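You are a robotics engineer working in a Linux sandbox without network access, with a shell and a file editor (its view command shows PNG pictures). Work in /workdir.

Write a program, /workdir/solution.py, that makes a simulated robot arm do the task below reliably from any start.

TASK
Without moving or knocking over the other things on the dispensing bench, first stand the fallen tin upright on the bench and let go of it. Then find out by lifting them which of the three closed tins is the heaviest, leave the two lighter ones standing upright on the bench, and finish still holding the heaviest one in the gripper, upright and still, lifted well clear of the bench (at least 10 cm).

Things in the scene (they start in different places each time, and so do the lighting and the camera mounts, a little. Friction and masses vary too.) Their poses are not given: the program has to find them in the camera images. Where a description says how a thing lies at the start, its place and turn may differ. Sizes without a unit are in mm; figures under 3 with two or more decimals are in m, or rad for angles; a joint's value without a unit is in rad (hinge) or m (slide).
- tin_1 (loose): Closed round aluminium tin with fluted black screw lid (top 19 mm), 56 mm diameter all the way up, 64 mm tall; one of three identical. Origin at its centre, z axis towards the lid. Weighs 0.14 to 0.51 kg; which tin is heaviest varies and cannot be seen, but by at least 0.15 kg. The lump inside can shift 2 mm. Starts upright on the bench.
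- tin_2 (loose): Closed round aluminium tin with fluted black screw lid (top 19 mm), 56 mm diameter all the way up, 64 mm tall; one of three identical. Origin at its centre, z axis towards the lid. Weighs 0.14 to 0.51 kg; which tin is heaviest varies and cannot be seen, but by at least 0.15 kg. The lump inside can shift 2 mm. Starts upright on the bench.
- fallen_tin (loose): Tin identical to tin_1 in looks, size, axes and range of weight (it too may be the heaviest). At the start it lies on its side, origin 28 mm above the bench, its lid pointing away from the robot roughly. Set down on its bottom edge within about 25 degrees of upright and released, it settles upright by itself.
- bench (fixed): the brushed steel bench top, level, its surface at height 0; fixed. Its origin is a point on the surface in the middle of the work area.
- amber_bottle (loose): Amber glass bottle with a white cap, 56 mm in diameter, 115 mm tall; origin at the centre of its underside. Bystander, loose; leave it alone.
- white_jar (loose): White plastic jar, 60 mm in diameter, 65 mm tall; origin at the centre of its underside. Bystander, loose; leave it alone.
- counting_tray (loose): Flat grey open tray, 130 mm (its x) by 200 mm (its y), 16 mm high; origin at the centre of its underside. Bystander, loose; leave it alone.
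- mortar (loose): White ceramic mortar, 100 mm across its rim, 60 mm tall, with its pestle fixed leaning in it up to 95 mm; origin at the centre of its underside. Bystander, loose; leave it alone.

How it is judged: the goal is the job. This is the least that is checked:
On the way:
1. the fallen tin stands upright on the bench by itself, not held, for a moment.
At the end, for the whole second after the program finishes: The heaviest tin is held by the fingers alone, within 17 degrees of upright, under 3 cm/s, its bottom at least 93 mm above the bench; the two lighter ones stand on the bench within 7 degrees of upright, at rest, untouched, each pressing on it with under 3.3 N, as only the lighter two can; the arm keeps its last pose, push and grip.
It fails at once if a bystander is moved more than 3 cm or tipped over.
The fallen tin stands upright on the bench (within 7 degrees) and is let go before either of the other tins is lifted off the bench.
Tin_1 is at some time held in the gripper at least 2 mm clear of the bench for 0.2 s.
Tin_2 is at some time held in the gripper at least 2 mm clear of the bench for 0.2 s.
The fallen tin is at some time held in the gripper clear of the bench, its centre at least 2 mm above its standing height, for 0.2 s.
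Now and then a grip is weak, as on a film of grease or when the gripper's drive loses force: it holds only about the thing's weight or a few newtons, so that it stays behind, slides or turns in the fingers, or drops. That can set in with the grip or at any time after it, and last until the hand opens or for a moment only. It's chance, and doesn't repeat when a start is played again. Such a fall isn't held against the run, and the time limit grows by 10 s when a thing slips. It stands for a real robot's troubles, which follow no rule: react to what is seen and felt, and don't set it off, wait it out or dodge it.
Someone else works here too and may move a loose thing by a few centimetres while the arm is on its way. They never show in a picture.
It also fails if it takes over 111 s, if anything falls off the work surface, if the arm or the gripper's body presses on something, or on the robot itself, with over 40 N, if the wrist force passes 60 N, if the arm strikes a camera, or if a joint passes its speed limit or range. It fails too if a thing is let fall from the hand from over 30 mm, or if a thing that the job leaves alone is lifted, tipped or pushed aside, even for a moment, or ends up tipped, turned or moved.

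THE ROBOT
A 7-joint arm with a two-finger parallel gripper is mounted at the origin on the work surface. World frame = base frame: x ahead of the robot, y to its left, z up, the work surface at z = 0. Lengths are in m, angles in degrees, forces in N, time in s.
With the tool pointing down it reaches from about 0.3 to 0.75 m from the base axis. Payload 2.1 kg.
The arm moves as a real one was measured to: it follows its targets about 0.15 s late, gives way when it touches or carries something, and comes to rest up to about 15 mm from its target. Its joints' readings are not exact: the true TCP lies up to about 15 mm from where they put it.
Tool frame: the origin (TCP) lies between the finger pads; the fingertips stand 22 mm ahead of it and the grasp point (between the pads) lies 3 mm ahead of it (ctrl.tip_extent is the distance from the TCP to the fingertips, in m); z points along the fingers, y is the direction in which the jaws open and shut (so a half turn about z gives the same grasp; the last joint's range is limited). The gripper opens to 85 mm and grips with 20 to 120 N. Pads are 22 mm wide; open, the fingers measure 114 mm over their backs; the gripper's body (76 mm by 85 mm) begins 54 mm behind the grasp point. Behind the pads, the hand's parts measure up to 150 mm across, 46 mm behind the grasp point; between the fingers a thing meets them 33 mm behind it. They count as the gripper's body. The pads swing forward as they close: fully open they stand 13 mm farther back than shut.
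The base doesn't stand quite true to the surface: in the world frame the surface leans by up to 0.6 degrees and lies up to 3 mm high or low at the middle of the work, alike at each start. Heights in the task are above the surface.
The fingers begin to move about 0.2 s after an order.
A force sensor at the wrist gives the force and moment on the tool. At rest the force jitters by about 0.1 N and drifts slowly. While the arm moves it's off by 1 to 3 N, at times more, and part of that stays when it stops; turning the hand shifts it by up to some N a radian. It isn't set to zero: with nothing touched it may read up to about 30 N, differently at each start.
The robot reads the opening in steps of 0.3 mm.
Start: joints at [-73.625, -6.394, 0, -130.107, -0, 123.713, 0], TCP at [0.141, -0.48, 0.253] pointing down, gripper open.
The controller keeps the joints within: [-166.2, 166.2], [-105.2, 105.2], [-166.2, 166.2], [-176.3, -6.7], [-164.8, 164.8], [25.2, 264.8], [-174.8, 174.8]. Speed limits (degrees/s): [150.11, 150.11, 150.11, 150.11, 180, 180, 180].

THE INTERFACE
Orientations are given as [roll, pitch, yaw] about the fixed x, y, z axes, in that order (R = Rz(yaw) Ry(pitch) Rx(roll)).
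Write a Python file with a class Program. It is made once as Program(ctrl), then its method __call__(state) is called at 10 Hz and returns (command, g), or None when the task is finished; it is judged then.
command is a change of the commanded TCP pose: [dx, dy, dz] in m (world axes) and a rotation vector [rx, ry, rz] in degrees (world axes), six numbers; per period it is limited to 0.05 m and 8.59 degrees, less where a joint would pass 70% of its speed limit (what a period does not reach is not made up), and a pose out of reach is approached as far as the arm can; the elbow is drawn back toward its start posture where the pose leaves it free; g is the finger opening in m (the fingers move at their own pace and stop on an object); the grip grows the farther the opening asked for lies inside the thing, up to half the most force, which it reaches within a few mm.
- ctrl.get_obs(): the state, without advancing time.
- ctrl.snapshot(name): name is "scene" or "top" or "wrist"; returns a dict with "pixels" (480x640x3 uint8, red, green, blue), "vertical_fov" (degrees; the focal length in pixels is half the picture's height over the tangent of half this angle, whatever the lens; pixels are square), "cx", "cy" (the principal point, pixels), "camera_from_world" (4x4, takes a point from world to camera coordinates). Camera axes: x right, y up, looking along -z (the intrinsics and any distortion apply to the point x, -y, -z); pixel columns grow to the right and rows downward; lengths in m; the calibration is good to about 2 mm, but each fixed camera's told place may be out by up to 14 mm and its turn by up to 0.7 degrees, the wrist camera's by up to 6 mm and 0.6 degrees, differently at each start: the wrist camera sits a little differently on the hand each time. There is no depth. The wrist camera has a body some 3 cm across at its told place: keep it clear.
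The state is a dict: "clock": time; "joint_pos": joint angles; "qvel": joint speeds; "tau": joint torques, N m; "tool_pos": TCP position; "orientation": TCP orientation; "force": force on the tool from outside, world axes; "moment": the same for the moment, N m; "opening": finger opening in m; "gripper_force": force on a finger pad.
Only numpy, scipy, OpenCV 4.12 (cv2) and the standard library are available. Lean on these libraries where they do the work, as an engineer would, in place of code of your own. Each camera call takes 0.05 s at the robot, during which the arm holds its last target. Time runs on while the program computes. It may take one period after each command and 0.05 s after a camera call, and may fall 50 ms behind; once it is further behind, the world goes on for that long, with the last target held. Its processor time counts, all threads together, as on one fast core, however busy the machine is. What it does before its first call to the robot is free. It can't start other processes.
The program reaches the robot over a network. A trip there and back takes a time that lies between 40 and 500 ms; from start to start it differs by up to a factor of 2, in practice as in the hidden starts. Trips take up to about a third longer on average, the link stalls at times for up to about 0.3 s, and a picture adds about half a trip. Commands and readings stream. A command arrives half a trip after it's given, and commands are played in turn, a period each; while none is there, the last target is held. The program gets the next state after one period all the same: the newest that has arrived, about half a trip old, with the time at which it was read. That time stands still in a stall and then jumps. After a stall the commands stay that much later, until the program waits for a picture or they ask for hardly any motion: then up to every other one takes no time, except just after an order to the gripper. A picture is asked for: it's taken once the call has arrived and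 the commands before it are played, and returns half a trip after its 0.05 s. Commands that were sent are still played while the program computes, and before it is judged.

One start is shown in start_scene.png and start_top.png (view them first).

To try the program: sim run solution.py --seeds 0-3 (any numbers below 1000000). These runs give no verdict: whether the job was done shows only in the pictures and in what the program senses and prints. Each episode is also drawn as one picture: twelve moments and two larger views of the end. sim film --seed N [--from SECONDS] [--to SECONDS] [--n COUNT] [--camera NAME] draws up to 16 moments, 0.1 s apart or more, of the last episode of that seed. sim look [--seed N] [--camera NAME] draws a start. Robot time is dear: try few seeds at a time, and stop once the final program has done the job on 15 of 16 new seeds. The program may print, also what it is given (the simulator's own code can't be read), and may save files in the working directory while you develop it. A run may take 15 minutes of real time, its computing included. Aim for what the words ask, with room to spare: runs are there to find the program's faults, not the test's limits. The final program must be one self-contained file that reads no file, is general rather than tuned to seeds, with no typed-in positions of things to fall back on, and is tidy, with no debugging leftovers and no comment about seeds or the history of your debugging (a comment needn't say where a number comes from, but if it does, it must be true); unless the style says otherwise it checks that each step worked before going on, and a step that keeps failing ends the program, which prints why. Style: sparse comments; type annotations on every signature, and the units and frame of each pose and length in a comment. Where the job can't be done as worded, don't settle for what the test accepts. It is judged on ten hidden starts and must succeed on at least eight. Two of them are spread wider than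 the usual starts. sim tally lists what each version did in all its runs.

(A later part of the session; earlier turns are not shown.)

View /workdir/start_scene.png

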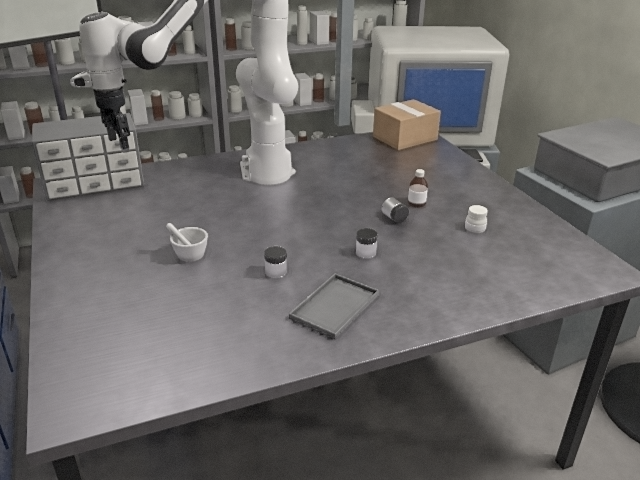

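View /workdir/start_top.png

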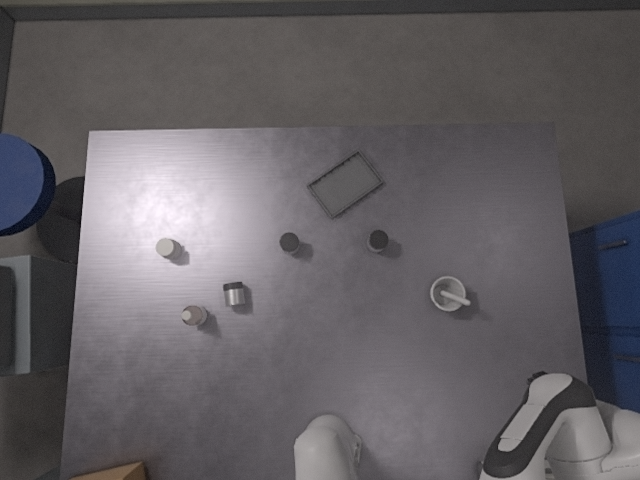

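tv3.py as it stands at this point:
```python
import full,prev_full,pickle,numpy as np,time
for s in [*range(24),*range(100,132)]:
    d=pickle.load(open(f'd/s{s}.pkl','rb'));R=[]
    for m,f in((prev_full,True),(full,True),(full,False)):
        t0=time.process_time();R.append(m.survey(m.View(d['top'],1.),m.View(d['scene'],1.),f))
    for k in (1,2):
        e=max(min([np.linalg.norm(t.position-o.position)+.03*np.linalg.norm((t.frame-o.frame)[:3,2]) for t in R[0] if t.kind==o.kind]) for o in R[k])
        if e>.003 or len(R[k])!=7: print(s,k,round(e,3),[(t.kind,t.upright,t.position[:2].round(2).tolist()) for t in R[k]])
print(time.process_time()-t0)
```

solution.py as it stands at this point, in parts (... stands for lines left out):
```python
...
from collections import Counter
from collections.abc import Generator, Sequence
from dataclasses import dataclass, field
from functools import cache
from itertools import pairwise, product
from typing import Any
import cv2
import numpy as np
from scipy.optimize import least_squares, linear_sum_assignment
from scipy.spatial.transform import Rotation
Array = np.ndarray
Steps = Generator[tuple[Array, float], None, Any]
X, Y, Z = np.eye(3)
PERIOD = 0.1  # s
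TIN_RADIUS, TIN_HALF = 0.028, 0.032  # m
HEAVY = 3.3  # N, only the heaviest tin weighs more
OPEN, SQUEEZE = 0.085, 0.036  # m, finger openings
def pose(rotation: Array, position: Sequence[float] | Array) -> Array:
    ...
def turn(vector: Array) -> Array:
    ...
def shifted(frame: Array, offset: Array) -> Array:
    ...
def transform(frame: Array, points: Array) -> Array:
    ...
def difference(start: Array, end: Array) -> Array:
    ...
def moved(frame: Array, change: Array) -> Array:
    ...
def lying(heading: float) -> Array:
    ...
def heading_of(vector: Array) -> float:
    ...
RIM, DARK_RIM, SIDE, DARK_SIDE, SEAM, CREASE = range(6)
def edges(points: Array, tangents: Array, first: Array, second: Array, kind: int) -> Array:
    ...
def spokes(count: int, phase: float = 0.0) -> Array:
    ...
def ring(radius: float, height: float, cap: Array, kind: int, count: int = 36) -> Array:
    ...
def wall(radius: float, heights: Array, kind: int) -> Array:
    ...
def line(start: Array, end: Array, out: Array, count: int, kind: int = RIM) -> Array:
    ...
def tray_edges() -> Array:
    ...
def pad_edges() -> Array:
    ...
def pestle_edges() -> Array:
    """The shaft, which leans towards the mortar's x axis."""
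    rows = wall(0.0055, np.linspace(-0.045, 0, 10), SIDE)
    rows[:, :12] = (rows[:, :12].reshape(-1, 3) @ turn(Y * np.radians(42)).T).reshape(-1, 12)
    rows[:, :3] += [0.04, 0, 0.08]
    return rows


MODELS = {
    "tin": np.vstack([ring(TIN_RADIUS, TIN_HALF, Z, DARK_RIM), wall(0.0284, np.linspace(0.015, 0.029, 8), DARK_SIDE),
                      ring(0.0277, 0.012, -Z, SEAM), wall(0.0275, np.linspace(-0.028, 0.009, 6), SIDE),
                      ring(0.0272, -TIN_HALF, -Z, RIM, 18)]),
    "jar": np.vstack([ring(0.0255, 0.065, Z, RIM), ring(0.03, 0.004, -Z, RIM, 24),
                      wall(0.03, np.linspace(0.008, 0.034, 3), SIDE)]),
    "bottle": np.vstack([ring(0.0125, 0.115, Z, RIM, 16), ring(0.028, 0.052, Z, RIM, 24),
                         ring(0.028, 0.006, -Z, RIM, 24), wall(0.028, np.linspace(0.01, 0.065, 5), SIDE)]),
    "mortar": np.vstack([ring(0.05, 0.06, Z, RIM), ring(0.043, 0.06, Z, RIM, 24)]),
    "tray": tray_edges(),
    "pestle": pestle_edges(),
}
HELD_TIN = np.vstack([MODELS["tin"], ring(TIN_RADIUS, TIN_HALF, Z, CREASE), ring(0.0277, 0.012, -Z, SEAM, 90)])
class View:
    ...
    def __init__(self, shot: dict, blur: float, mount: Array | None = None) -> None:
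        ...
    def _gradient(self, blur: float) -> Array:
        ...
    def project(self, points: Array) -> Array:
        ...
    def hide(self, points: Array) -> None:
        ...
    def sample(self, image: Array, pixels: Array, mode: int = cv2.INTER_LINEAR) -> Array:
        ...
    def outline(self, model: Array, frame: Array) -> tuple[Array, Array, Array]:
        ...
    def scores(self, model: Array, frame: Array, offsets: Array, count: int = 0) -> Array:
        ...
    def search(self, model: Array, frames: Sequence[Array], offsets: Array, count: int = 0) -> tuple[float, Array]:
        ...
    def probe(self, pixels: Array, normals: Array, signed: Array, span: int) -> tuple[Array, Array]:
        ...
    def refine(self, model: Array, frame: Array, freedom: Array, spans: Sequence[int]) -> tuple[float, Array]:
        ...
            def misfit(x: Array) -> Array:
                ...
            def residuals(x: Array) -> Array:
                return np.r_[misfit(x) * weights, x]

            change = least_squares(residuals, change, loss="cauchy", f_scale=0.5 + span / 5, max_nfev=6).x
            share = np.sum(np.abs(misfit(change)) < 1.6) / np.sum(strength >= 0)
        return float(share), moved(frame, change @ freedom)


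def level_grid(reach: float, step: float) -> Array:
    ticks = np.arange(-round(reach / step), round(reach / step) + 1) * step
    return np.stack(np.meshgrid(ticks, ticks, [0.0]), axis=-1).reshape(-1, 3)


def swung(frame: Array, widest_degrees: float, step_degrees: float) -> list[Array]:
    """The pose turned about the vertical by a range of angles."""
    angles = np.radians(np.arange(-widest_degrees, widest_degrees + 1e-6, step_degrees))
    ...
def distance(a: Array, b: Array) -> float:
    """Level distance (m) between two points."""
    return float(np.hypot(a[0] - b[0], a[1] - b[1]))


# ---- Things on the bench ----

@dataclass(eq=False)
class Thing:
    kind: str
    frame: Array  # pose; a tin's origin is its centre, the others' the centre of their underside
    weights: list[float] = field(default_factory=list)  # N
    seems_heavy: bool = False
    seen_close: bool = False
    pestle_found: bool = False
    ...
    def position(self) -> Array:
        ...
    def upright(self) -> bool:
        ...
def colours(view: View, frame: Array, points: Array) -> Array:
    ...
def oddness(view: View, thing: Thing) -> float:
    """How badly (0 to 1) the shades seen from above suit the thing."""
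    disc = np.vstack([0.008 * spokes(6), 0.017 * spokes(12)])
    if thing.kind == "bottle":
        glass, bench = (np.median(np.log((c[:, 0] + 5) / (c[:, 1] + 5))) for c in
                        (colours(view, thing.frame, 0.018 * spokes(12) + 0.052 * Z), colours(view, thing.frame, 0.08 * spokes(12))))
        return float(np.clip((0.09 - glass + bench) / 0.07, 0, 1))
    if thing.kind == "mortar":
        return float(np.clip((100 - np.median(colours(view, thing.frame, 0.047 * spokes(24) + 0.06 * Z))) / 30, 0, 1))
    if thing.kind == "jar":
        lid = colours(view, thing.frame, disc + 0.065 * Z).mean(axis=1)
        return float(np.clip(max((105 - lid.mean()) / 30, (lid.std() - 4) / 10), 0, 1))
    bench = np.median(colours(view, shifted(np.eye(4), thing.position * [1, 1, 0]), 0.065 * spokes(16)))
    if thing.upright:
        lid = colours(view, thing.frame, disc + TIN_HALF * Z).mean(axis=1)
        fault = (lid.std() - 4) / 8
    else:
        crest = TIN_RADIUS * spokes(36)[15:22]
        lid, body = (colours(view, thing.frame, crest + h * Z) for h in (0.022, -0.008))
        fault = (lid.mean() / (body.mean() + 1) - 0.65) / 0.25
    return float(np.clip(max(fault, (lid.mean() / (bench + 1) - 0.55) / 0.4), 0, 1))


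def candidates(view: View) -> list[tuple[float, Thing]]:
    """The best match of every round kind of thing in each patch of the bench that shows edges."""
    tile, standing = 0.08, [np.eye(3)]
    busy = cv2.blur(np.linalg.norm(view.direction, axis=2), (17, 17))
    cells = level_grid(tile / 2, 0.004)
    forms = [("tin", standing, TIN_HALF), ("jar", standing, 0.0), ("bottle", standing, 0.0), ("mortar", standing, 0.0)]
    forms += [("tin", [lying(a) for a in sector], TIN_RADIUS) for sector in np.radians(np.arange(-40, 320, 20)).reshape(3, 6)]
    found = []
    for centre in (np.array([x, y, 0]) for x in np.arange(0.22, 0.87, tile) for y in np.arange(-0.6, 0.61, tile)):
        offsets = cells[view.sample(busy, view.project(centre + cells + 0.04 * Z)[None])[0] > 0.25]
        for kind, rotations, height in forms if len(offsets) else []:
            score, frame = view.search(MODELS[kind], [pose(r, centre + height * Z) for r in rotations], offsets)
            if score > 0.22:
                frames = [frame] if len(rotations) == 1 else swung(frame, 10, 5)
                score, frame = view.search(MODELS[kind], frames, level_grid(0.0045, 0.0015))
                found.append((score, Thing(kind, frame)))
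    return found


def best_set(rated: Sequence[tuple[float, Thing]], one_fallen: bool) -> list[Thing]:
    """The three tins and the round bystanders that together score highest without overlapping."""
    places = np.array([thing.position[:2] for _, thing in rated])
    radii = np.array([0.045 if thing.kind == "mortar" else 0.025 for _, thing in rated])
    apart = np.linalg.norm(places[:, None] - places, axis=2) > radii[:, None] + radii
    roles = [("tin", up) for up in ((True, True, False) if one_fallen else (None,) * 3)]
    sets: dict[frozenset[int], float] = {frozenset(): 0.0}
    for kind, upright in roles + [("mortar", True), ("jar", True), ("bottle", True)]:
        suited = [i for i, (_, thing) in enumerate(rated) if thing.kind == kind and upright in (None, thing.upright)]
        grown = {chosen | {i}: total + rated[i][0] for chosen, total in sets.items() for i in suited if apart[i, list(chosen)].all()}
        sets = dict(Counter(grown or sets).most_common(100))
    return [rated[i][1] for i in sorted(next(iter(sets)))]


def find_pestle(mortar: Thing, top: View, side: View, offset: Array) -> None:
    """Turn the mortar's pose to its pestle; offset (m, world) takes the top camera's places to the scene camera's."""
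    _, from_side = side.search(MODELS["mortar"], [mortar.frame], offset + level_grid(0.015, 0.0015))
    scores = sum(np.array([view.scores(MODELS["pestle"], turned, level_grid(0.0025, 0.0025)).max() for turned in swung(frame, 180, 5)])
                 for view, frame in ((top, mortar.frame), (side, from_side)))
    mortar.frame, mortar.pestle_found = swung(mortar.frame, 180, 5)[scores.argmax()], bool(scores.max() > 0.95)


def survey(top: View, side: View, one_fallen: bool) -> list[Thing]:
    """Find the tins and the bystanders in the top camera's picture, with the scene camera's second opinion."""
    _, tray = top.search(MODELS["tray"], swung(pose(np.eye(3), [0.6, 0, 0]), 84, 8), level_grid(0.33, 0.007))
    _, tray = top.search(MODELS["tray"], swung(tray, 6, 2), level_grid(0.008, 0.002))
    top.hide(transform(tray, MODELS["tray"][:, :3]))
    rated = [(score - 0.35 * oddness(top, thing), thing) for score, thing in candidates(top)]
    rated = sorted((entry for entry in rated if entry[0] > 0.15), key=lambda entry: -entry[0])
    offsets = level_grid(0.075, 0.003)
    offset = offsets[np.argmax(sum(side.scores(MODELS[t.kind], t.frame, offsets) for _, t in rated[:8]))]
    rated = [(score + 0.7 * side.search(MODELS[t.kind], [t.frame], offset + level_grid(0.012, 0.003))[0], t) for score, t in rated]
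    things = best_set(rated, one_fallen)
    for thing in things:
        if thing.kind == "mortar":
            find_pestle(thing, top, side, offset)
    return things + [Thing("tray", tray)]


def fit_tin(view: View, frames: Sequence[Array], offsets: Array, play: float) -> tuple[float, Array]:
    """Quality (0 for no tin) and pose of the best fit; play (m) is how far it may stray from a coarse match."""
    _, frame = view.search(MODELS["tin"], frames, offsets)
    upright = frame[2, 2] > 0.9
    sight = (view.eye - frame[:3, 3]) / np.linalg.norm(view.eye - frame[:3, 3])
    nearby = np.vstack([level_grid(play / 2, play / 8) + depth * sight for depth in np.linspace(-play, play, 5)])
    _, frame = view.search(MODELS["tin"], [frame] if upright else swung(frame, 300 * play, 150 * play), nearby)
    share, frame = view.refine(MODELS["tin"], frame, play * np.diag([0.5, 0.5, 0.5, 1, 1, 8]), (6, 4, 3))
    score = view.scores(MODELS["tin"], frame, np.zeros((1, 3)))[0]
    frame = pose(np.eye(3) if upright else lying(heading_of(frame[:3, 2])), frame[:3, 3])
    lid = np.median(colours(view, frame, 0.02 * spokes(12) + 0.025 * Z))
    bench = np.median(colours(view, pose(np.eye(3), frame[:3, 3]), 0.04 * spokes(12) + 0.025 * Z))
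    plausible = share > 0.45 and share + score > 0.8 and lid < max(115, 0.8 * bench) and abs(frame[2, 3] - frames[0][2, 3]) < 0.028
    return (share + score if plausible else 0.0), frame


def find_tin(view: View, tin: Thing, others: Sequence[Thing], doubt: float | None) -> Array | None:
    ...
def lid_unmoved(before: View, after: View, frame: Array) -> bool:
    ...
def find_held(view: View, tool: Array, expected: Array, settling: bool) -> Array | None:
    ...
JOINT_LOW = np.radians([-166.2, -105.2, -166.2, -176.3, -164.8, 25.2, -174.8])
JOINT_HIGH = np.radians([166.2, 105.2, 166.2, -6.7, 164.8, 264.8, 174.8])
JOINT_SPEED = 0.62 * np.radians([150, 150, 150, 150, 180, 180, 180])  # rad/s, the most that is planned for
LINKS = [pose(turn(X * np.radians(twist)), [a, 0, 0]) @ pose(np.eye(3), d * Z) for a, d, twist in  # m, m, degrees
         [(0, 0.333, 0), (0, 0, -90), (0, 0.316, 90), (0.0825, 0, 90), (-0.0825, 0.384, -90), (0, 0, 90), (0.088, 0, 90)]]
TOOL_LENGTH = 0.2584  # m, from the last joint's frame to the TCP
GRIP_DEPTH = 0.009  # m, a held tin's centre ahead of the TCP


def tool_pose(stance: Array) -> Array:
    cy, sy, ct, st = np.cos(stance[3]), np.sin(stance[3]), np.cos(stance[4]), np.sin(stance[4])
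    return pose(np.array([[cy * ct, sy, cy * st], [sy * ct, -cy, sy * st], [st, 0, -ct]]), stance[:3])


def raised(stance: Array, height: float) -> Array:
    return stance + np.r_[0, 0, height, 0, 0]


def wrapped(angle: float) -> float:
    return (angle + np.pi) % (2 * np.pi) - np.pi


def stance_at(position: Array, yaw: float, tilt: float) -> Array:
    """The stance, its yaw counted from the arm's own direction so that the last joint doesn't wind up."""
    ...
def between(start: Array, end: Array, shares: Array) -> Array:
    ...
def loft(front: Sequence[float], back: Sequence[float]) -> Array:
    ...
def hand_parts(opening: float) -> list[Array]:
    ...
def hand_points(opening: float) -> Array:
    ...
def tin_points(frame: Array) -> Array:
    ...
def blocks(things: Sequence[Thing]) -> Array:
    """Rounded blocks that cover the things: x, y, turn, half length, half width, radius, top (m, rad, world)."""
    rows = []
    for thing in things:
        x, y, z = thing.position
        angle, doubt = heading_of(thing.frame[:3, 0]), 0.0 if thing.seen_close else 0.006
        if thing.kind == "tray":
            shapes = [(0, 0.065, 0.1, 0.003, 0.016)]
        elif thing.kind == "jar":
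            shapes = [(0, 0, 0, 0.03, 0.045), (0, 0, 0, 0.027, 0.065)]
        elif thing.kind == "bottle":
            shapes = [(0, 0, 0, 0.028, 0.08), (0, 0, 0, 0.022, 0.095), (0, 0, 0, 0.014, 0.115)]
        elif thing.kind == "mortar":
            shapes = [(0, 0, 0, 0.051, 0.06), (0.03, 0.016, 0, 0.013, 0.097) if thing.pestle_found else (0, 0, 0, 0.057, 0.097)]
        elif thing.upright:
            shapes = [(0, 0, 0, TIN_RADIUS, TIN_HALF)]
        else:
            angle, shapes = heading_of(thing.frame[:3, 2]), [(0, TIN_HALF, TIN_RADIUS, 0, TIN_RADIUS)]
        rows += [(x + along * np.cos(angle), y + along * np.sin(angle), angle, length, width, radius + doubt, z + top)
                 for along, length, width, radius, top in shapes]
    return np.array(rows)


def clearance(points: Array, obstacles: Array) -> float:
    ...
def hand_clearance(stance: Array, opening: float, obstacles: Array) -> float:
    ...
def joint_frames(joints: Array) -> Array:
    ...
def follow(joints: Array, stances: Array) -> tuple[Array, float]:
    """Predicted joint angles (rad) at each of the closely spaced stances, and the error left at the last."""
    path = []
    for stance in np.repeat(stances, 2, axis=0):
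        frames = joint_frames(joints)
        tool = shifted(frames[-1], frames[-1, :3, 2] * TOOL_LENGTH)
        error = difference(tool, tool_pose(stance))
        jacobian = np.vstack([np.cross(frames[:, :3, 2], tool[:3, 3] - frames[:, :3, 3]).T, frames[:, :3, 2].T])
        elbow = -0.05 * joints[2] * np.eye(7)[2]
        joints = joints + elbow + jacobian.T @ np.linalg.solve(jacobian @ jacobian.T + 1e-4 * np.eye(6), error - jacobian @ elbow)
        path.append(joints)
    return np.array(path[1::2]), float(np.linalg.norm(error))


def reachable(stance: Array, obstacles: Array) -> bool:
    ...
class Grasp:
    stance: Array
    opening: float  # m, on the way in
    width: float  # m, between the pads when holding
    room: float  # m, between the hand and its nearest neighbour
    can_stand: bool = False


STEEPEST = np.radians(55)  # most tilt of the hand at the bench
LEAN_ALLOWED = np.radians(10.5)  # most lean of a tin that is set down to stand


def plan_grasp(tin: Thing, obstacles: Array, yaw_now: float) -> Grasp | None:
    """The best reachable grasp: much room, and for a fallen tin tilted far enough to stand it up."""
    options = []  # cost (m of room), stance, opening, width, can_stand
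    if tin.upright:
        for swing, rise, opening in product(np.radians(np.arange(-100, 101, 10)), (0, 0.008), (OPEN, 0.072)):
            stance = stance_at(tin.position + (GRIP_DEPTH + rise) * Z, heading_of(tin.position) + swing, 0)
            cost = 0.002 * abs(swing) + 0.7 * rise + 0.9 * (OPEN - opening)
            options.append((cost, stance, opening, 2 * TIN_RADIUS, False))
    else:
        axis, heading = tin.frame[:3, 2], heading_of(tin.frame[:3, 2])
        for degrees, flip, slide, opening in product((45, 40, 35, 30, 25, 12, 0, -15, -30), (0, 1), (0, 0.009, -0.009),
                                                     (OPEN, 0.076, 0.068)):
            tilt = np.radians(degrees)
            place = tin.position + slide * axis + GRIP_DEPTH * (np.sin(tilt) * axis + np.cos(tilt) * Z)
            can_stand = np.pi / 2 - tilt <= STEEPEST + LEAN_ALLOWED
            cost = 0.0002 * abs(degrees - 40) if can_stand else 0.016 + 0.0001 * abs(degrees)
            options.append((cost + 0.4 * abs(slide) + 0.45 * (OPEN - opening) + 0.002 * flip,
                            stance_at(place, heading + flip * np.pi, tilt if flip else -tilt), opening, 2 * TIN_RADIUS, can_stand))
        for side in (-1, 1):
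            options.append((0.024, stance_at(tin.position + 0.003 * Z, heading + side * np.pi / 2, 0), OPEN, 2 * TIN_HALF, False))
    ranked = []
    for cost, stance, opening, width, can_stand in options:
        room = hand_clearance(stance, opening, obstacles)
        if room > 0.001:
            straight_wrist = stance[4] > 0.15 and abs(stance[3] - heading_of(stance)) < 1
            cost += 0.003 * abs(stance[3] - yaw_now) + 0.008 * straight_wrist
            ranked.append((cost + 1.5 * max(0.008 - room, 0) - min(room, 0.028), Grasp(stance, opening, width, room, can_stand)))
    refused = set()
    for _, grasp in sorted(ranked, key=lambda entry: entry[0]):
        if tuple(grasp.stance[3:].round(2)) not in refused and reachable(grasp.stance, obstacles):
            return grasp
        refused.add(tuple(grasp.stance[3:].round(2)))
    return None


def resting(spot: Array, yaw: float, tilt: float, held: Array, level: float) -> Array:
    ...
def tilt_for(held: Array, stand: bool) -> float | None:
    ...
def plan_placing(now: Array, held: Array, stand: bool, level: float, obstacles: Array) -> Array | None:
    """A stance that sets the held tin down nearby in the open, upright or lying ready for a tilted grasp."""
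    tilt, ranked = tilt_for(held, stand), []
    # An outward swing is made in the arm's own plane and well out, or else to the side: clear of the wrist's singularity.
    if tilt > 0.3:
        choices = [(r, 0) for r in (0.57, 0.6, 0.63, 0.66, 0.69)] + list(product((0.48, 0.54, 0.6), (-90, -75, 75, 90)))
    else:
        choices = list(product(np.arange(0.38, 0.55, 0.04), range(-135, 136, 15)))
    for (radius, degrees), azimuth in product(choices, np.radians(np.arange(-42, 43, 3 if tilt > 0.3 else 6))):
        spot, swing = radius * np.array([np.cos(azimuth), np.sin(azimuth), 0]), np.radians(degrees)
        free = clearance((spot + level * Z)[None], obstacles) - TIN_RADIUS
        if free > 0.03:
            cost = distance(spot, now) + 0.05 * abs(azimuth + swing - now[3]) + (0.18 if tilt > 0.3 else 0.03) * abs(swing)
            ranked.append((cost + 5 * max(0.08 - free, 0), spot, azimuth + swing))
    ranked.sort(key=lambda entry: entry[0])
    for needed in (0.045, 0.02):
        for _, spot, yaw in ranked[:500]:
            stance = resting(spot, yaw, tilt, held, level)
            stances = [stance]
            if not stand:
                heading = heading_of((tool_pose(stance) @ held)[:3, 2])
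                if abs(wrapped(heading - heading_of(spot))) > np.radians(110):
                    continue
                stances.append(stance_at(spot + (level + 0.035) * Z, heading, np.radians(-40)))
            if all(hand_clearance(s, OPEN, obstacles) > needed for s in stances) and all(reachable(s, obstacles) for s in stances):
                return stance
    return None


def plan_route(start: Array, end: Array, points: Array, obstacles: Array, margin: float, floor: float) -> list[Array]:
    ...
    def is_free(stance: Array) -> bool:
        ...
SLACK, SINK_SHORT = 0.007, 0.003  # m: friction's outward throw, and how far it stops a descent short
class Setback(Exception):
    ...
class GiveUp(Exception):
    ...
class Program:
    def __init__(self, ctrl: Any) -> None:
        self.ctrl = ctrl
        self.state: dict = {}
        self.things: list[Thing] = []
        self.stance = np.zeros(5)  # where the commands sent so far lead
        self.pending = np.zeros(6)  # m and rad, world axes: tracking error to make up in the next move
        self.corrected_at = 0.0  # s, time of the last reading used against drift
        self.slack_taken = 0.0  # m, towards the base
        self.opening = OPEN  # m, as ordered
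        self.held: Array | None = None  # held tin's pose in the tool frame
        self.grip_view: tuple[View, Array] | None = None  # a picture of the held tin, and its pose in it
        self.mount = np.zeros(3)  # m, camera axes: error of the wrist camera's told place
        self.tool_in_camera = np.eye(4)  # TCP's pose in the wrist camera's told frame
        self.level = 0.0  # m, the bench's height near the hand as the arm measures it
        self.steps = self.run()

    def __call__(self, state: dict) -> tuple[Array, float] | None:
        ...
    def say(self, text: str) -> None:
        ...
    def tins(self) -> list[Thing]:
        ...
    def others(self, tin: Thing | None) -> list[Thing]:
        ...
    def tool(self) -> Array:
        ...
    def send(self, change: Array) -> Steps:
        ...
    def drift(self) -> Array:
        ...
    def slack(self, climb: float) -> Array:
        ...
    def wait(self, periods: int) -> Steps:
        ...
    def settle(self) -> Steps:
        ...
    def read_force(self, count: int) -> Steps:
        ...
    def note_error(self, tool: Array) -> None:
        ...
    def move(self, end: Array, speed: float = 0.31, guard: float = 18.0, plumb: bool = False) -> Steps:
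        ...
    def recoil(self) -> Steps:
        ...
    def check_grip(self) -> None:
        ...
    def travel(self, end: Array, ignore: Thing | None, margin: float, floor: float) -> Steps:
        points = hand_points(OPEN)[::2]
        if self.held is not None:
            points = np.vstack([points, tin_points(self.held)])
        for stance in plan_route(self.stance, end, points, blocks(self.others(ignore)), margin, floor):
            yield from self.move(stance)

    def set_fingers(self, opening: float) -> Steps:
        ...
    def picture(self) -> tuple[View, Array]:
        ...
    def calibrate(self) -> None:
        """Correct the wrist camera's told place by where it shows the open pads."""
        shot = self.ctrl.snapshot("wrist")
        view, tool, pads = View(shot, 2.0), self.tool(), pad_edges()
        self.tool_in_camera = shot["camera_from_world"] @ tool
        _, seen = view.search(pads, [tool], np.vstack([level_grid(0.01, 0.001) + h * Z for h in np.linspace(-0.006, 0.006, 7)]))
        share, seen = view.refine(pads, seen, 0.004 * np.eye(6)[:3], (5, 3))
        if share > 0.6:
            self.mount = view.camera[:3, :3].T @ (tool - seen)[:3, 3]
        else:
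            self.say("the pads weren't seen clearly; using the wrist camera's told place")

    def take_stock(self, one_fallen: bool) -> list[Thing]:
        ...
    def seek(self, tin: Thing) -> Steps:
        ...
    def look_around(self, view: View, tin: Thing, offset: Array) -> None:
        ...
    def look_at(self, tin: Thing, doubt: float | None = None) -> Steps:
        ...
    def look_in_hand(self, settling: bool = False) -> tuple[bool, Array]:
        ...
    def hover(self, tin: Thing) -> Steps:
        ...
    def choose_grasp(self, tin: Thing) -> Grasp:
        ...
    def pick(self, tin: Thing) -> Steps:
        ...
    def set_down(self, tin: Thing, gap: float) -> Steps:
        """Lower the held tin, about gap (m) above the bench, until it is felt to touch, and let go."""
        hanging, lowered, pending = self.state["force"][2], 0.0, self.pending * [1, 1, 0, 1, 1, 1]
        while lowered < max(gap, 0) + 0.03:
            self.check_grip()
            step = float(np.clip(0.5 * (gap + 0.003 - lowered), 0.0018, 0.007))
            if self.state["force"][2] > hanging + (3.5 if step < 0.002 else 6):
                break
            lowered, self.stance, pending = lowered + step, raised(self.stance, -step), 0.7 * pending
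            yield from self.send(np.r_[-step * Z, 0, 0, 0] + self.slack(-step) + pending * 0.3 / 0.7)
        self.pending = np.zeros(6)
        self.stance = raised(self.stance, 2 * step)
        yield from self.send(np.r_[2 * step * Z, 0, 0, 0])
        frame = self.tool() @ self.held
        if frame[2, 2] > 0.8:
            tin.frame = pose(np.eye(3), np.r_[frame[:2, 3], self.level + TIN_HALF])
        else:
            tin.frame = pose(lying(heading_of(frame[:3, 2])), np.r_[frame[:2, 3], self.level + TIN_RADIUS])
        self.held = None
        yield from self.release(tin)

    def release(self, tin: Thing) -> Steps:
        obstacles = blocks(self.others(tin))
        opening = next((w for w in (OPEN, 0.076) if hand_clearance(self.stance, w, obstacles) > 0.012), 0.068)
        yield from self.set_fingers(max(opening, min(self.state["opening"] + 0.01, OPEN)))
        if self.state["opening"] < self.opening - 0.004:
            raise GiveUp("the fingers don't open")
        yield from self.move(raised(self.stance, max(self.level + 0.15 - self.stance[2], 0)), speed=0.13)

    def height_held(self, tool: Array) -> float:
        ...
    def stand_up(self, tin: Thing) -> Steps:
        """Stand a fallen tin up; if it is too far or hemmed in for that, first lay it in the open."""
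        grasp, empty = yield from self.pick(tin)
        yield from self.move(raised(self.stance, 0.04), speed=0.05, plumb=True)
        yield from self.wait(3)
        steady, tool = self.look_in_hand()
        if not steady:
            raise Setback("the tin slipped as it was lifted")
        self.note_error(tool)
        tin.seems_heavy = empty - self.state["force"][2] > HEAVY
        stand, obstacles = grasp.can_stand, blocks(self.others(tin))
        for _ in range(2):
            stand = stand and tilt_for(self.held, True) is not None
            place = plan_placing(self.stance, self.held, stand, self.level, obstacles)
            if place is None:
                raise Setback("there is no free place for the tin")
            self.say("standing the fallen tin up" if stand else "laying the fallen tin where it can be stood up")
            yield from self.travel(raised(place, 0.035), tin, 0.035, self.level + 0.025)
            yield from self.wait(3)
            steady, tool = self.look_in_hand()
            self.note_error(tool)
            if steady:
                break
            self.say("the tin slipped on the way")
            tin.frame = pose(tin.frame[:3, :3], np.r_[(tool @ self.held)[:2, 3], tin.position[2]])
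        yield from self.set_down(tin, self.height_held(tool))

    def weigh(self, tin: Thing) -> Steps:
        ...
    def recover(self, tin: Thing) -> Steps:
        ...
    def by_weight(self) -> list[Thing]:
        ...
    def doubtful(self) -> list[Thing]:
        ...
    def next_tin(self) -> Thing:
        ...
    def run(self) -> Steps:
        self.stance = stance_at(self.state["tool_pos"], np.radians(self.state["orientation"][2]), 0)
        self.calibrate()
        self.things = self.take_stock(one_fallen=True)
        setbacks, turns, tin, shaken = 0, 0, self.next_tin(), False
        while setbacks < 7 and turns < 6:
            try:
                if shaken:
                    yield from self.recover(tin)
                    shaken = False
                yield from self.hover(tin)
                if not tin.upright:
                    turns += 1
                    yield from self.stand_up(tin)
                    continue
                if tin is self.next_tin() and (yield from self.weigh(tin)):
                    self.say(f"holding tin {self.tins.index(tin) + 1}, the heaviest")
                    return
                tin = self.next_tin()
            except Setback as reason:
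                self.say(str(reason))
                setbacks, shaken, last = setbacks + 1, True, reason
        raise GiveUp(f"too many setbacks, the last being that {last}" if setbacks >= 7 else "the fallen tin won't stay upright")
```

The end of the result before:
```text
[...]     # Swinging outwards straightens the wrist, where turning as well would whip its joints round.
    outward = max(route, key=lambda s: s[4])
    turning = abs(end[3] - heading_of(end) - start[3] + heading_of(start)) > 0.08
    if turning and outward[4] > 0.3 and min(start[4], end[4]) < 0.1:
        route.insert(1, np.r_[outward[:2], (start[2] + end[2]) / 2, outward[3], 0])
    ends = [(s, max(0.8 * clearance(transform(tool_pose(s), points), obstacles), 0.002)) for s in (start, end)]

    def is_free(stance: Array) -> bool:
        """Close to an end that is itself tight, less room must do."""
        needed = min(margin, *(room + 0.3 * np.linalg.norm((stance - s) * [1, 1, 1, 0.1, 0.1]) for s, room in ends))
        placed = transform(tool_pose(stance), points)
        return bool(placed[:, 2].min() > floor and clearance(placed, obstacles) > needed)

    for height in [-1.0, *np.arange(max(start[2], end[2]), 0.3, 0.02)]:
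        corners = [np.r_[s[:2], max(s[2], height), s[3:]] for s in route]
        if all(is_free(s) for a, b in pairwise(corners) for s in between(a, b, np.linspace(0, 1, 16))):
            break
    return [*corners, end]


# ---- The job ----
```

```bash
cd /workdir; cp solution.py before_tidy.py; python3 - <<'E'
def sub(a,b):
    global s
    assert s.count(a)==1,(s.count(a),a)
    s=s.replace(a,b)
s=open('solution.py').read()
sub('''        while lowered < max(gap, 0) + 0.03:''','''        while lowered < max(gap, 0) + 0.05:''')
sub('''            if self.state["force"][2] > hanging + (3.5 if step < 0.002 else 6):
''','''            high = self.height_held(self.tool()) > 0.02
            if self.state["force"][2] > hanging + (14 if high else 3.5 if step < 0.002 else 6):
''')
sub('''            lowered, self.stance, pending = lowered + step, raised(self.stance, -step), 0.7 * pending
            yield from self.send(np.r_[-step * Z, 0, 0, 0] + self.slack(-step) + pending * 0.3 / 0.7)
''','''            lowered, self.stance = lowered + step, raised(self.stance, -step)
            yield from self.send(np.r_[-step * Z, 0, 0, 0] + self.slack(-step) + 0.3 * pending)
            pending = 0.7 * pending
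''')
sub('''            tin.frame = pose(tin.frame[:3, :3], np.r_[(tool @ self.held)[:2, 3], tin.position[2]])\n''','')
sub('''        points = hand_points(OPEN)[::2]''','''        """Go to a stance, keeping margin (m) from all things but the ignored one, and above floor (m, world z)."""
        points = hand_points(OPEN)''')
sub('''    offsets = level_grid(0.075, 0.003)
''','''    if not rated:
        return []
    offsets = level_grid(0.075, 0.003)
''')
sub('''    rated = [(score + 0.7 * side.search(MODELS[t.kind], [t.frame], offset + level_grid(0.012, 0.003))[0], t) for score, t in rated]
''','''    offsets = offset + level_grid(0.012, 0.003)
    rated = [(score + 0.7 * side.search(MODELS[t.kind], [t.frame], offsets)[0], t) for score, t in rated]
''')
sub('''        glass, bench = (np.median(np.log((c[:, 0] + 5) / (c[:, 1] + 5))) for c in
                        (colours(view, thing.frame, 0.018 * spokes(12) + 0.052 * Z), colours(view, thing.frame, 0.08 * spokes(12))))
''','''        patches = (colours(view, thing.frame, points) for points in (0.018 * spokes(12) + 0.052 * Z, 0.08 * spokes(12)))
        glass, bench = (np.median(np.log((rgb[:, 0] + 5) / (rgb[:, 1] + 5))) for rgb in patches)
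''')
sub('''    forms += [("tin", [lying(a) for a in sector], TIN_RADIUS) for sector in np.radians(np.arange(-40, 320, 20)).reshape(3, 6)]
''','''    sectors = np.radians(np.arange(-40, 320, 20)).reshape(3, 6)
    forms += [("tin", [lying(heading) for heading in sector], TIN_RADIUS) for sector in sectors]
''')
sub('''    for centre in (np.array([x, y, 0]) for x in np.arange(0.22, 0.87, tile) for y in np.arange(-0.6, 0.61, tile)):
''','''    for centre in np.array(list(product(np.arange(*BENCH_X, tile), np.arange(*BENCH_Y, tile), [0.0]))):
''')
sub('''@dataclass(eq=False)
class Thing:''','''BENCH_X, BENCH_Y = (0.22, 0.87), (-0.6, 0.61)  # m, world: the part of the bench that is searched


@dataclass(eq=False)
class Thing:''')
sub('''    _, tray = top.search(MODELS["tray"], swung(pose(np.eye(3), [0.6, 0, 0]), 84, 8), level_grid(0.33, 0.007))
''','''    middle = pose(np.eye(3), [np.mean(BENCH_X), np.mean(BENCH_Y), 0])
    _, tray = top.search(MODELS["tray"], swung(middle, 88, 8), level_grid(0.38, 0.007))
''')
sub('''for chosen, total in sets.items() for i in suited if apart''','''for chosen, total in sets.items()
                 for i in suited if apart''')
sub('''    scores = sum(np.array([view.scores(MODELS["pestle"], turned, level_grid(0.0025, 0.0025)).max() for turned in swung(frame, 180, 5)])
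''','''    play = level_grid(0.0025, 0.0025)
    scores = sum(np.array([view.scores(MODELS["pestle"], turned, play).max() for turned in swung(frame, 180, 5)])
''')
sub('''    plausible = share > 0.45 and share + score > 0.8 and lid < max(115, 0.8 * bench) and abs(frame[2, 3] - frames[0][2, 3]) < 0.028
''','''    on_bench = abs(frame[2, 3] - frames[0][2, 3]) < 0.028
    plausible = on_bench and share > 0.45 and share + score > 0.8 and lid < max(115, 0.8 * bench)
''')
sub('''            shapes = [(0, 0, 0, 0.051, 0.06), (0.03, 0.016, 0, 0.013, 0.097) if thing.pestle_found else (0, 0, 0, 0.057, 0.097)]
''','''            pestle = (0.03, 0.016, 0, 0.013, 0.097) if thing.pestle_found else (0, 0, 0, 0.057, 0.097)
            shapes = [(0, 0, 0, 0.051, 0.06), pestle]
''')
sub('''        joints = joints + elbow + jacobian.T @ np.linalg.solve(jacobian @ jacobian.T + 1e-4 * np.eye(6), error - jacobian @ elbow)
''','''        damped = jacobian @ jacobian.T + 1e-4 * np.eye(6)
        joints = joints + elbow + jacobian.T @ np.linalg.solve(damped, error - jacobian @ elbow)
''')
sub('''    stance: Array
    opening: float  # m, on the way in
    width: float  # m, between the pads when holding
    room: float  # m, between the hand and its nearest neighbour
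''','''    stance: Array  # m and rad, world
    opening: float  # m, on the way in
    width: float  # m, between the pads when holding
''')
sub("Grasp(stance, opening, width, room, can_stand)","Grasp(stance, opening, width, can_stand)")
sub('''            options.append((cost + 0.4 * abs(slide) + 0.45 * (OPEN - opening) + 0.002 * flip,
                            stance_at(place, heading + flip * np.pi, tilt if flip else -tilt), opening, 2 * TIN_RADIUS, can_stand))
''','''            cost += 0.4 * abs(slide) + 0.45 * (OPEN - opening) + 0.002 * flip
            stance = stance_at(place, heading + flip * np.pi, tilt if flip else -tilt)
            options.append((cost, stance, opening, 2 * TIN_RADIUS, can_stand))
''')
sub('''            options.append((0.024, stance_at(tin.position + 0.003 * Z, heading + side * np.pi / 2, 0), OPEN, 2 * TIN_HALF, False))
''','''            by_its_ends = stance_at(tin.position + 0.003 * Z, heading + side * np.pi / 2, 0)
            options.append((0.024, by_its_ends, OPEN, 2 * TIN_HALF, False))
''')
sub('''            if all(hand_clearance(s, OPEN, obstacles) > needed for s in stances) and all(reachable(s, obstacles) for s in stances):''',
'''            if all(hand_clearance(s, OPEN, obstacles) > needed and reachable(s, obstacles) for s in stances):''')
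sub('''        _, seen = view.search(pads, [tool], np.vstack([level_grid(0.01, 0.001) + h * Z for h in np.linspace(-0.006, 0.006, 7)]))
''','''        offsets = np.vstack([level_grid(0.01, 0.001) + h * Z for h in np.linspace(-0.006, 0.006, 7)])
        _, seen = view.search(pads, [tool], offsets)
''')
sub('''        raise GiveUp(f"too many setbacks, the last being that {last}" if setbacks >= 7 else "the fallen tin won't stay upright")''',
'''        if setbacks >= 7:
            raise GiveUp(f"too many setbacks, the last being that {last}")
        raise GiveUp("the fallen tin won't stay upright")''')
sub("STEEPEST = np.radians(55)  # most","STEEPEST = np.radians(55)  # rad, most")
sub("np.radians(10.5)  # most","np.radians(10.5)  # rad, most")
sub("np.zeros(5)  # where","np.zeros(5)  # m and rad, world: where")
sub('''    """A stance that sets the held tin down nearby in the open, upright or lying ready for a tilted grasp."""''','''    """A stance that sets the held tin down nearby in the open, upright or lying ready for a tilted grasp.

    held is the tin's pose in the tool frame, level the bench's height (m, world).
    """''')
sub('''    def release(self, tin: Thing) -> Steps:
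''','''    def release(self, tin: Thing) -> Steps:
        """Open as far as the neighbours allow and rise clear."""
''')
sub('''MODELS = {''','''MODELS = {  # radii and heights in m, in each thing's own frame''')
sub('''def level_grid(reach: float, step: float) -> Array:
''','''def level_grid(reach: float, step: float) -> Array:
    """Level offsets (m, world axes) on a square grid."""
''')
sub('''        angle, doubt = heading_of(thing.frame[:3, 0]), 0.0 if thing.seen_close else 0.006
''','''        angle, doubt = heading_of(thing.frame[:3, 0]), 0.0 if thing.seen_close else 0.006
        # A shape, in m in the thing's frame: shift along it, half length, half width, radius, top.
''')
open('solution.py','w').write(s)
import ast
for n in ast.walk(ast.parse(s)):
    if isinstance(n,ast.FunctionDef):
        if n.returns is None or any(a.annotation is None and a.arg!='self' for a in n.args.args): print('unannotated',n.name)
E
grep -n -i -e DBG -e seed -e 'open(' solution.py; sed -i 's/import full,prev_full/import solution as full,full as prev_full/' tv3.py; python3 tv3.py; sim run solution.py --seeds 200-207 | tee fin1.log | grep -v -e printed -e drawn
```

```text
1 1 0.02 [('tin', True, [0.51, 0.03]), ('tin', True, [0.43, -0.31]), ('jar', True, [0.64, 0.34]), ('mortar', True, [0.51, -0.44]), ('tin', False, [0.43, 0.32]), ('bottle', True, [0.51, 0.47]), ('tray', True, [0.68, -0.08])]
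1 2 0.02 [('tin', True, [0.51, 0.03]), ('tin', True, [0.43, -0.31]), ('jar', True, [0.64, 0.34]), ('mortar', True, [0.51, -0.44]), ('tin', False, [0.43, 0.32]), ('bottle', True, [0.51, 0.47]), ('tray', True, [0.68, -0.08])]
6 1 0.009 [('tin', True, [0.53, -0.02]), ('tin', True, [0.45, 0.25]), ('jar', True, [0.61, 0.4]), ('mortar', True, [0.49, -0.42]), ('tin', False, [0.55, -0.13]), ('bottle', True, [0.54, 0.29]), ('tray', True, [0.76, -0.03])]
6 2 0.009 [('tin', True, [0.53, -0.02]), ('tin', True, [0.45, 0.25]), ('jar', True, [0.61, 0.4]), ('mortar', True, [0.49, -0.42]), ('tin', False, [0.55, -0.13]), ('bottle', True, [0.54, 0.29]), ('tray', True, [0.76, -0.03])]
20 1 0.006 [('tin', True, [0.45, 0.12]), ('tin', True, [0.48, -0.09]), ('jar', True, [0.5, 0.29]), ('mortar', True, [0.58, -0.38]), ('bottle', True, [0.46, 0.46]), ('tin', False, [0.4, -0.31]), ('tray', True, [0.68, -0.16])]
20 2 0.006 [('tin', True, [0.45, 0.12]), ('tin', True, [0.48, -0.09]), ('jar', True, [0.5, 0.29]), ('mortar', True, [0.58, -0.38]), ('bottle', True, [0.46, 0.46]), ('tin', False, [0.4, -0.31]), ('tray', True, [0.68, -0.16])]
100 1 0.009 [('tin', True, [0.46, 0.07]), ('jar', True, [0.57, 0.3]), ('tin', True, [0.42, 0.29]), ('mortar', True, [0.55, -0.4]), ('tin', False, [0.55, -0.09]), ('bottle', True, [0.37, 0.4]), ('tray', True, [0.72, -0.17])]
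100 2 0.009 [('tin', True, [0.46, 0.07]), ('jar', True, [0.57, 0.3]), ('tin', True, [0.42, 0.29]), ('mortar', True, [0.55, -0.4]), ('tin', False, [0.55, -0.09]), ('bottle', True, [0.37, 0.4]), ('tray', True, [0.72, -0.17])]
105 1 0.009 [('tin', True, [0.47, 0.19]), ('tin', True, [0.45, -0.25]), ('mortar', True, [0.45, -0.44]), ('tin', False, [0.47, -0.05]), ('bottle', True, [0.44, 0.45]), ('jar', True, [0.56, 0.34]), ('tray', True, [0.64, 0.04])]
105 2 0.009 [('tin', True, [0.47, 0.19]), ('tin', True, [0.45, -0.25]), ('mortar', True, [0.45, -0.44]), ('tin', False, [0.47, -0.05]), ('bottle', True, [0.44, 0.45]), ('jar', True, [0.56, 0.34]), ('tray', True, [0.64, 0.04])]
106 1 0.008 [('tin', True, [0.62, 0.2]), ('tin', True, [0.58, 0.02]), ('mortar', True, [0.49, -0.3]), ('tin', False, [0.56, -0.19]), ('jar', True, [0.56, 0.41]), ('bottle', True, [0.58, 0.32]), ('tray', True, [0.74, -0.21])]
106 2 0.008 [('tin', True, [0.62, 0.2]), ('tin', True, [0.58, 0.02]), ('mortar', True, [0.49, -0.3]), ('tin', False, [0.56, -0.19]), ('jar', True, [0.56, 0.41]), ('bottle', True, [0.58, 0.32]), ('tray', True, [0.74, -0.21])]
110 1 0.006 [('tin', True, [0.49, -0.09]), ('tin', True, [0.6, 0.31]), ('jar', True, [0.53, 0.42]), ('mortar', True, [0.37, -0.45]), ('tin', False, [0.48, -0.26]), ('bottle', True, [0.34, 0.3]), ('tray', True, [0.61, -0.09])]
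110 2 0.006 [('tin', True, [0.49, -0.09]), ('tin', True, [0.6, 0.31]), ('jar', True, [0.53, 0.42]), ('mortar', True, [0.37, -0.45]), ('tin', False, [0.48, -0.26]), ('bottle', True, [0.34, 0.3]), ('tray', True, [0.61, -0.09])]
114 1 0.016 [('tin', True, [0.58, 0.02]), ('tin', True, [0.35, -0.27]), ('jar', True, [0.61, 0.4]), ('tin', False, [0.56, -0.07]), ('bottle', True, [0.42, 0.34]), ('mortar', True, [0.51, -0.5]), ('tray', True, [0.66, -0.18])]
114 2 0.016 [('tin', True, [0.58, 0.02]), ('tin', True, [0.35, -0.27]), ('jar', True, [0.61, 0.4]), ('tin', False, [0.56, -0.07]), ('bottle', True, [0.42, 0.34]), ('mortar', True, [0.51, -0.5]), ('tray', True, [0.66, -0.18])]
120 1 0.007 [('tin', True, [0.52, -0.12]), ('tin', True, [0.65, 0.23]), ('jar', True, [0.53, 0.27]), ('bottle', True, [0.49, 0.35]), ('tin', False, [0.64, 0.11]), ('mortar', True, [0.38, -0.43]), ('tray', True, [0.74, -0.09])]
120 2 0.007 [('tin', True, [0.52, -0.12]), ('tin', True, [0.65, 0.23]), ('jar', True, [0.53, 0.27]), ('bottle', True, [0.49, 0.35]), ('tin', False, [0.64, 0.11]), ('mortar', True, [0.38, -0.43]), ('tray', True, [0.74, -0.09])]
122 1 0.015 [('tin', True, [0.52, -0.08]), ('tin', True, [0.61, 0.23]), ('tin', False, [0.5, -0.31]), ('mortar', True, [0.43, -0.41]), ('jar', True, [0.61, 0.33]), ('bottle', True, [0.47, 0.43]), ('tray', True, [0.71, -0.11])]
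122 2 0.015 [('tin', True, [0.52, -0.08]), ('tin', True, [0.61, 0.23]), ('tin', False, [0.5, -0.31]), ('mortar', True, [0.43, -0.41]), ('jar', True, [0.61, 0.33]), ('bottle', True, [0.47, 0.43]), ('tray', True, [0.71, -0.11])]
123 1 0.016 [('tin', True, [0.61, 0.08]), ('tin', True, [0.42, -0.24]), ('mortar', True, [0.5, -0.4]), ('jar', True, [0.68, 0.3]), ('tin', False, [0.58, -0.07]), ('bottle', True, [0.5, 0.52]), ('tray', True, [0.73, -0.16])]
123 2 0.016 [('tin', True, [0.61, 0.08]), ('tin', True, [0.42, -0.24]), ('mortar', True, [0.5, -0.4]), ('jar', True, [0.68, 0.3]), ('tin', False, [0.58, -0.07]), ('bottle', True, [0.5, 0.52]), ('tray', True, [0.73, -0.16])]
124 1 0.015 [('tin', True, [0.48, 0.15]), ('tin', True, [0.49, -0.28]), ('jar', True, [0.57, 0.51]), ('tin', False, [0.54, -0.04]), ('mortar', True, [0.57, -0.35]), ('bottle', True, [0.39, 0.38]), ('tray', True, [0.75, -0.14])]
124 2 0.015 [('tin', True, [0.48, 0.15]), ('tin', True, [0.49, -0.28]), ('jar', True, [0.57, 0.51]), ('tin', False, [0.54, -0.04]), ('mortar', True, [0.57, -0.35]), ('bottle', True, [0.39, 0.38]), ('tray', True, [0.75, -0.14])]
0.8648250619999942
seed 200: ran (70.07 s, 2.58 s of it while the program computed)
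  peaks (forces smoothed over 0.04 s; joint_speed as a share of its limit): {'wrist_N': 10.99, 'joint_speed': 0.56}
     10.9 s: laying the fallen tin where it can be stood up
     24.4 s: standing the fallen tin up
     41.0 s: tin 3 weighs 0.18 kg
     53.9 s: tin 1 weighs 0.25 kg
     66.8 s: tin 2 weighs 0.47 kg
     68.7 s: holding tin 2, the heaviest
seed 201: ran (90.08 s, 2.92 s of it while the program computed)
  peaks (forces smoothed over 0.04 s; joint_speed as a share of its limit): {'wrist_N': 11.44, 'joint_speed': 0.67}
     12.4 s: laying the fallen tin where it can be stood up
     28.6 s: standing the fallen tin up
     46.3 s: tin 3 weighs 0.26 kg
     60.0 s: tin 1 weighs 0.51 kg
     73.2 s: tin 2 weighs 0.19 kg
     86.5 s: tin 1 weighs 0.50 kg
     88.7 s: holding tin 1, the heaviest
seed 202: ran (76.38 s, 2.44 s of it while the program computed)
  peaks (forces smoothed over 0.04 s; joint_speed as a share of its limit): {'wrist_N': 10.32, 'joint_speed': 0.55}
     13.8 s: standing the fallen tin up
     31.1 s: tin 3 weighs 0.24 kg
     44.4 s: tin 2 weighs 0.52 kg
     58.8 s: tin 1 weighs 0.18 kg
     72.8 s: tin 2 weighs 0.50 kg
     75.0 s: holding tin 2, the heaviest
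seed 203: ran (70.81 s, 2.27 s of it while the program computed)
  peaks (forces smoothed over 0.04 s; joint_speed as a share of its limit): {'wrist_N': 9.82, 'joint_speed': 0.53}
     15.3 s: standing the fallen tin up
     39.2 s: tin 1 weighs 0.26 kg
     53.0 s: tin 3 weighs 0.19 kg
     67.2 s: tin 2 weighs 0.44 kg
     69.4 s: holding tin 2, the heaviest
seed 204: ran (72.42 s, 2.41 s of it while the program computed)
  peaks (forces smoothed over 0.04 s; joint_speed as a share of its limit): {'wrist_N': 9.59, 'joint_speed': 0.61}
     11.3 s: standing the fallen tin up
     27.8 s: tin 3 weighs 0.21 kg
     41.2 s: tin 1 weighs 0.50 kg
     55.2 s: tin 2 weighs 0.29 kg
     69.1 s: tin 1 weighs 0.49 kg
     71.0 s: holding tin 1, the heaviest
seed 205: ran (66.66 s, 2.67 s of it while the program computed)
  peaks (forces smoothed over 0.04 s; joint_speed as a share of its limit): {'wrist_N': 9.09, 'joint_speed': 0.56}
     13.3 s: standing the fallen tin up
     31.3 s: tin 3 weighs 0.20 kg
     48.9 s: tin 1 weighs 0.25 kg
     62.9 s: tin 2 weighs 0.51 kg
     65.2 s: holding tin 2, the heaviest
seed 206: ran (88.54 s, 2.73 s of it while the program computed)
  peaks (forces smoothed over 0.04 s; joint_speed as a share of its limit): {'wrist_N': 10.49, 'joint_speed': 0.56}
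     13.2 s: standing the fallen tin up
     30.9 s: the tin slipped as it was lifted
     43.2 s: tin 3 weighs 0.22 kg
     56.3 s: tin 2 weighs 0.50 kg
     70.8 s: tin 1 weighs 0.26 kg
     85.1 s: tin 2 weighs 0.48 kg
     87.2 s: holding tin 2, the heaviest
seed 207: ran (74.81 s, 2.76 s of it while the program computed)
  peaks (forces smoothed over 0.04 s; joint_speed as a share of its limit): {'wrist_N': 11.32, 'joint_speed': 0.54}
     11.2 s: laying the fallen tin where it can be stood up
     25.6 s: standing the fallen tin up
     44.4 s: tin 1 weighs 0.26 kg
     57.7 s: tin 2 weighs 0.19 kg
     71.5 s: tin 3 weighs 0.45 kg
     73.5 s: holding tin 3, the heaviest
8 run
```

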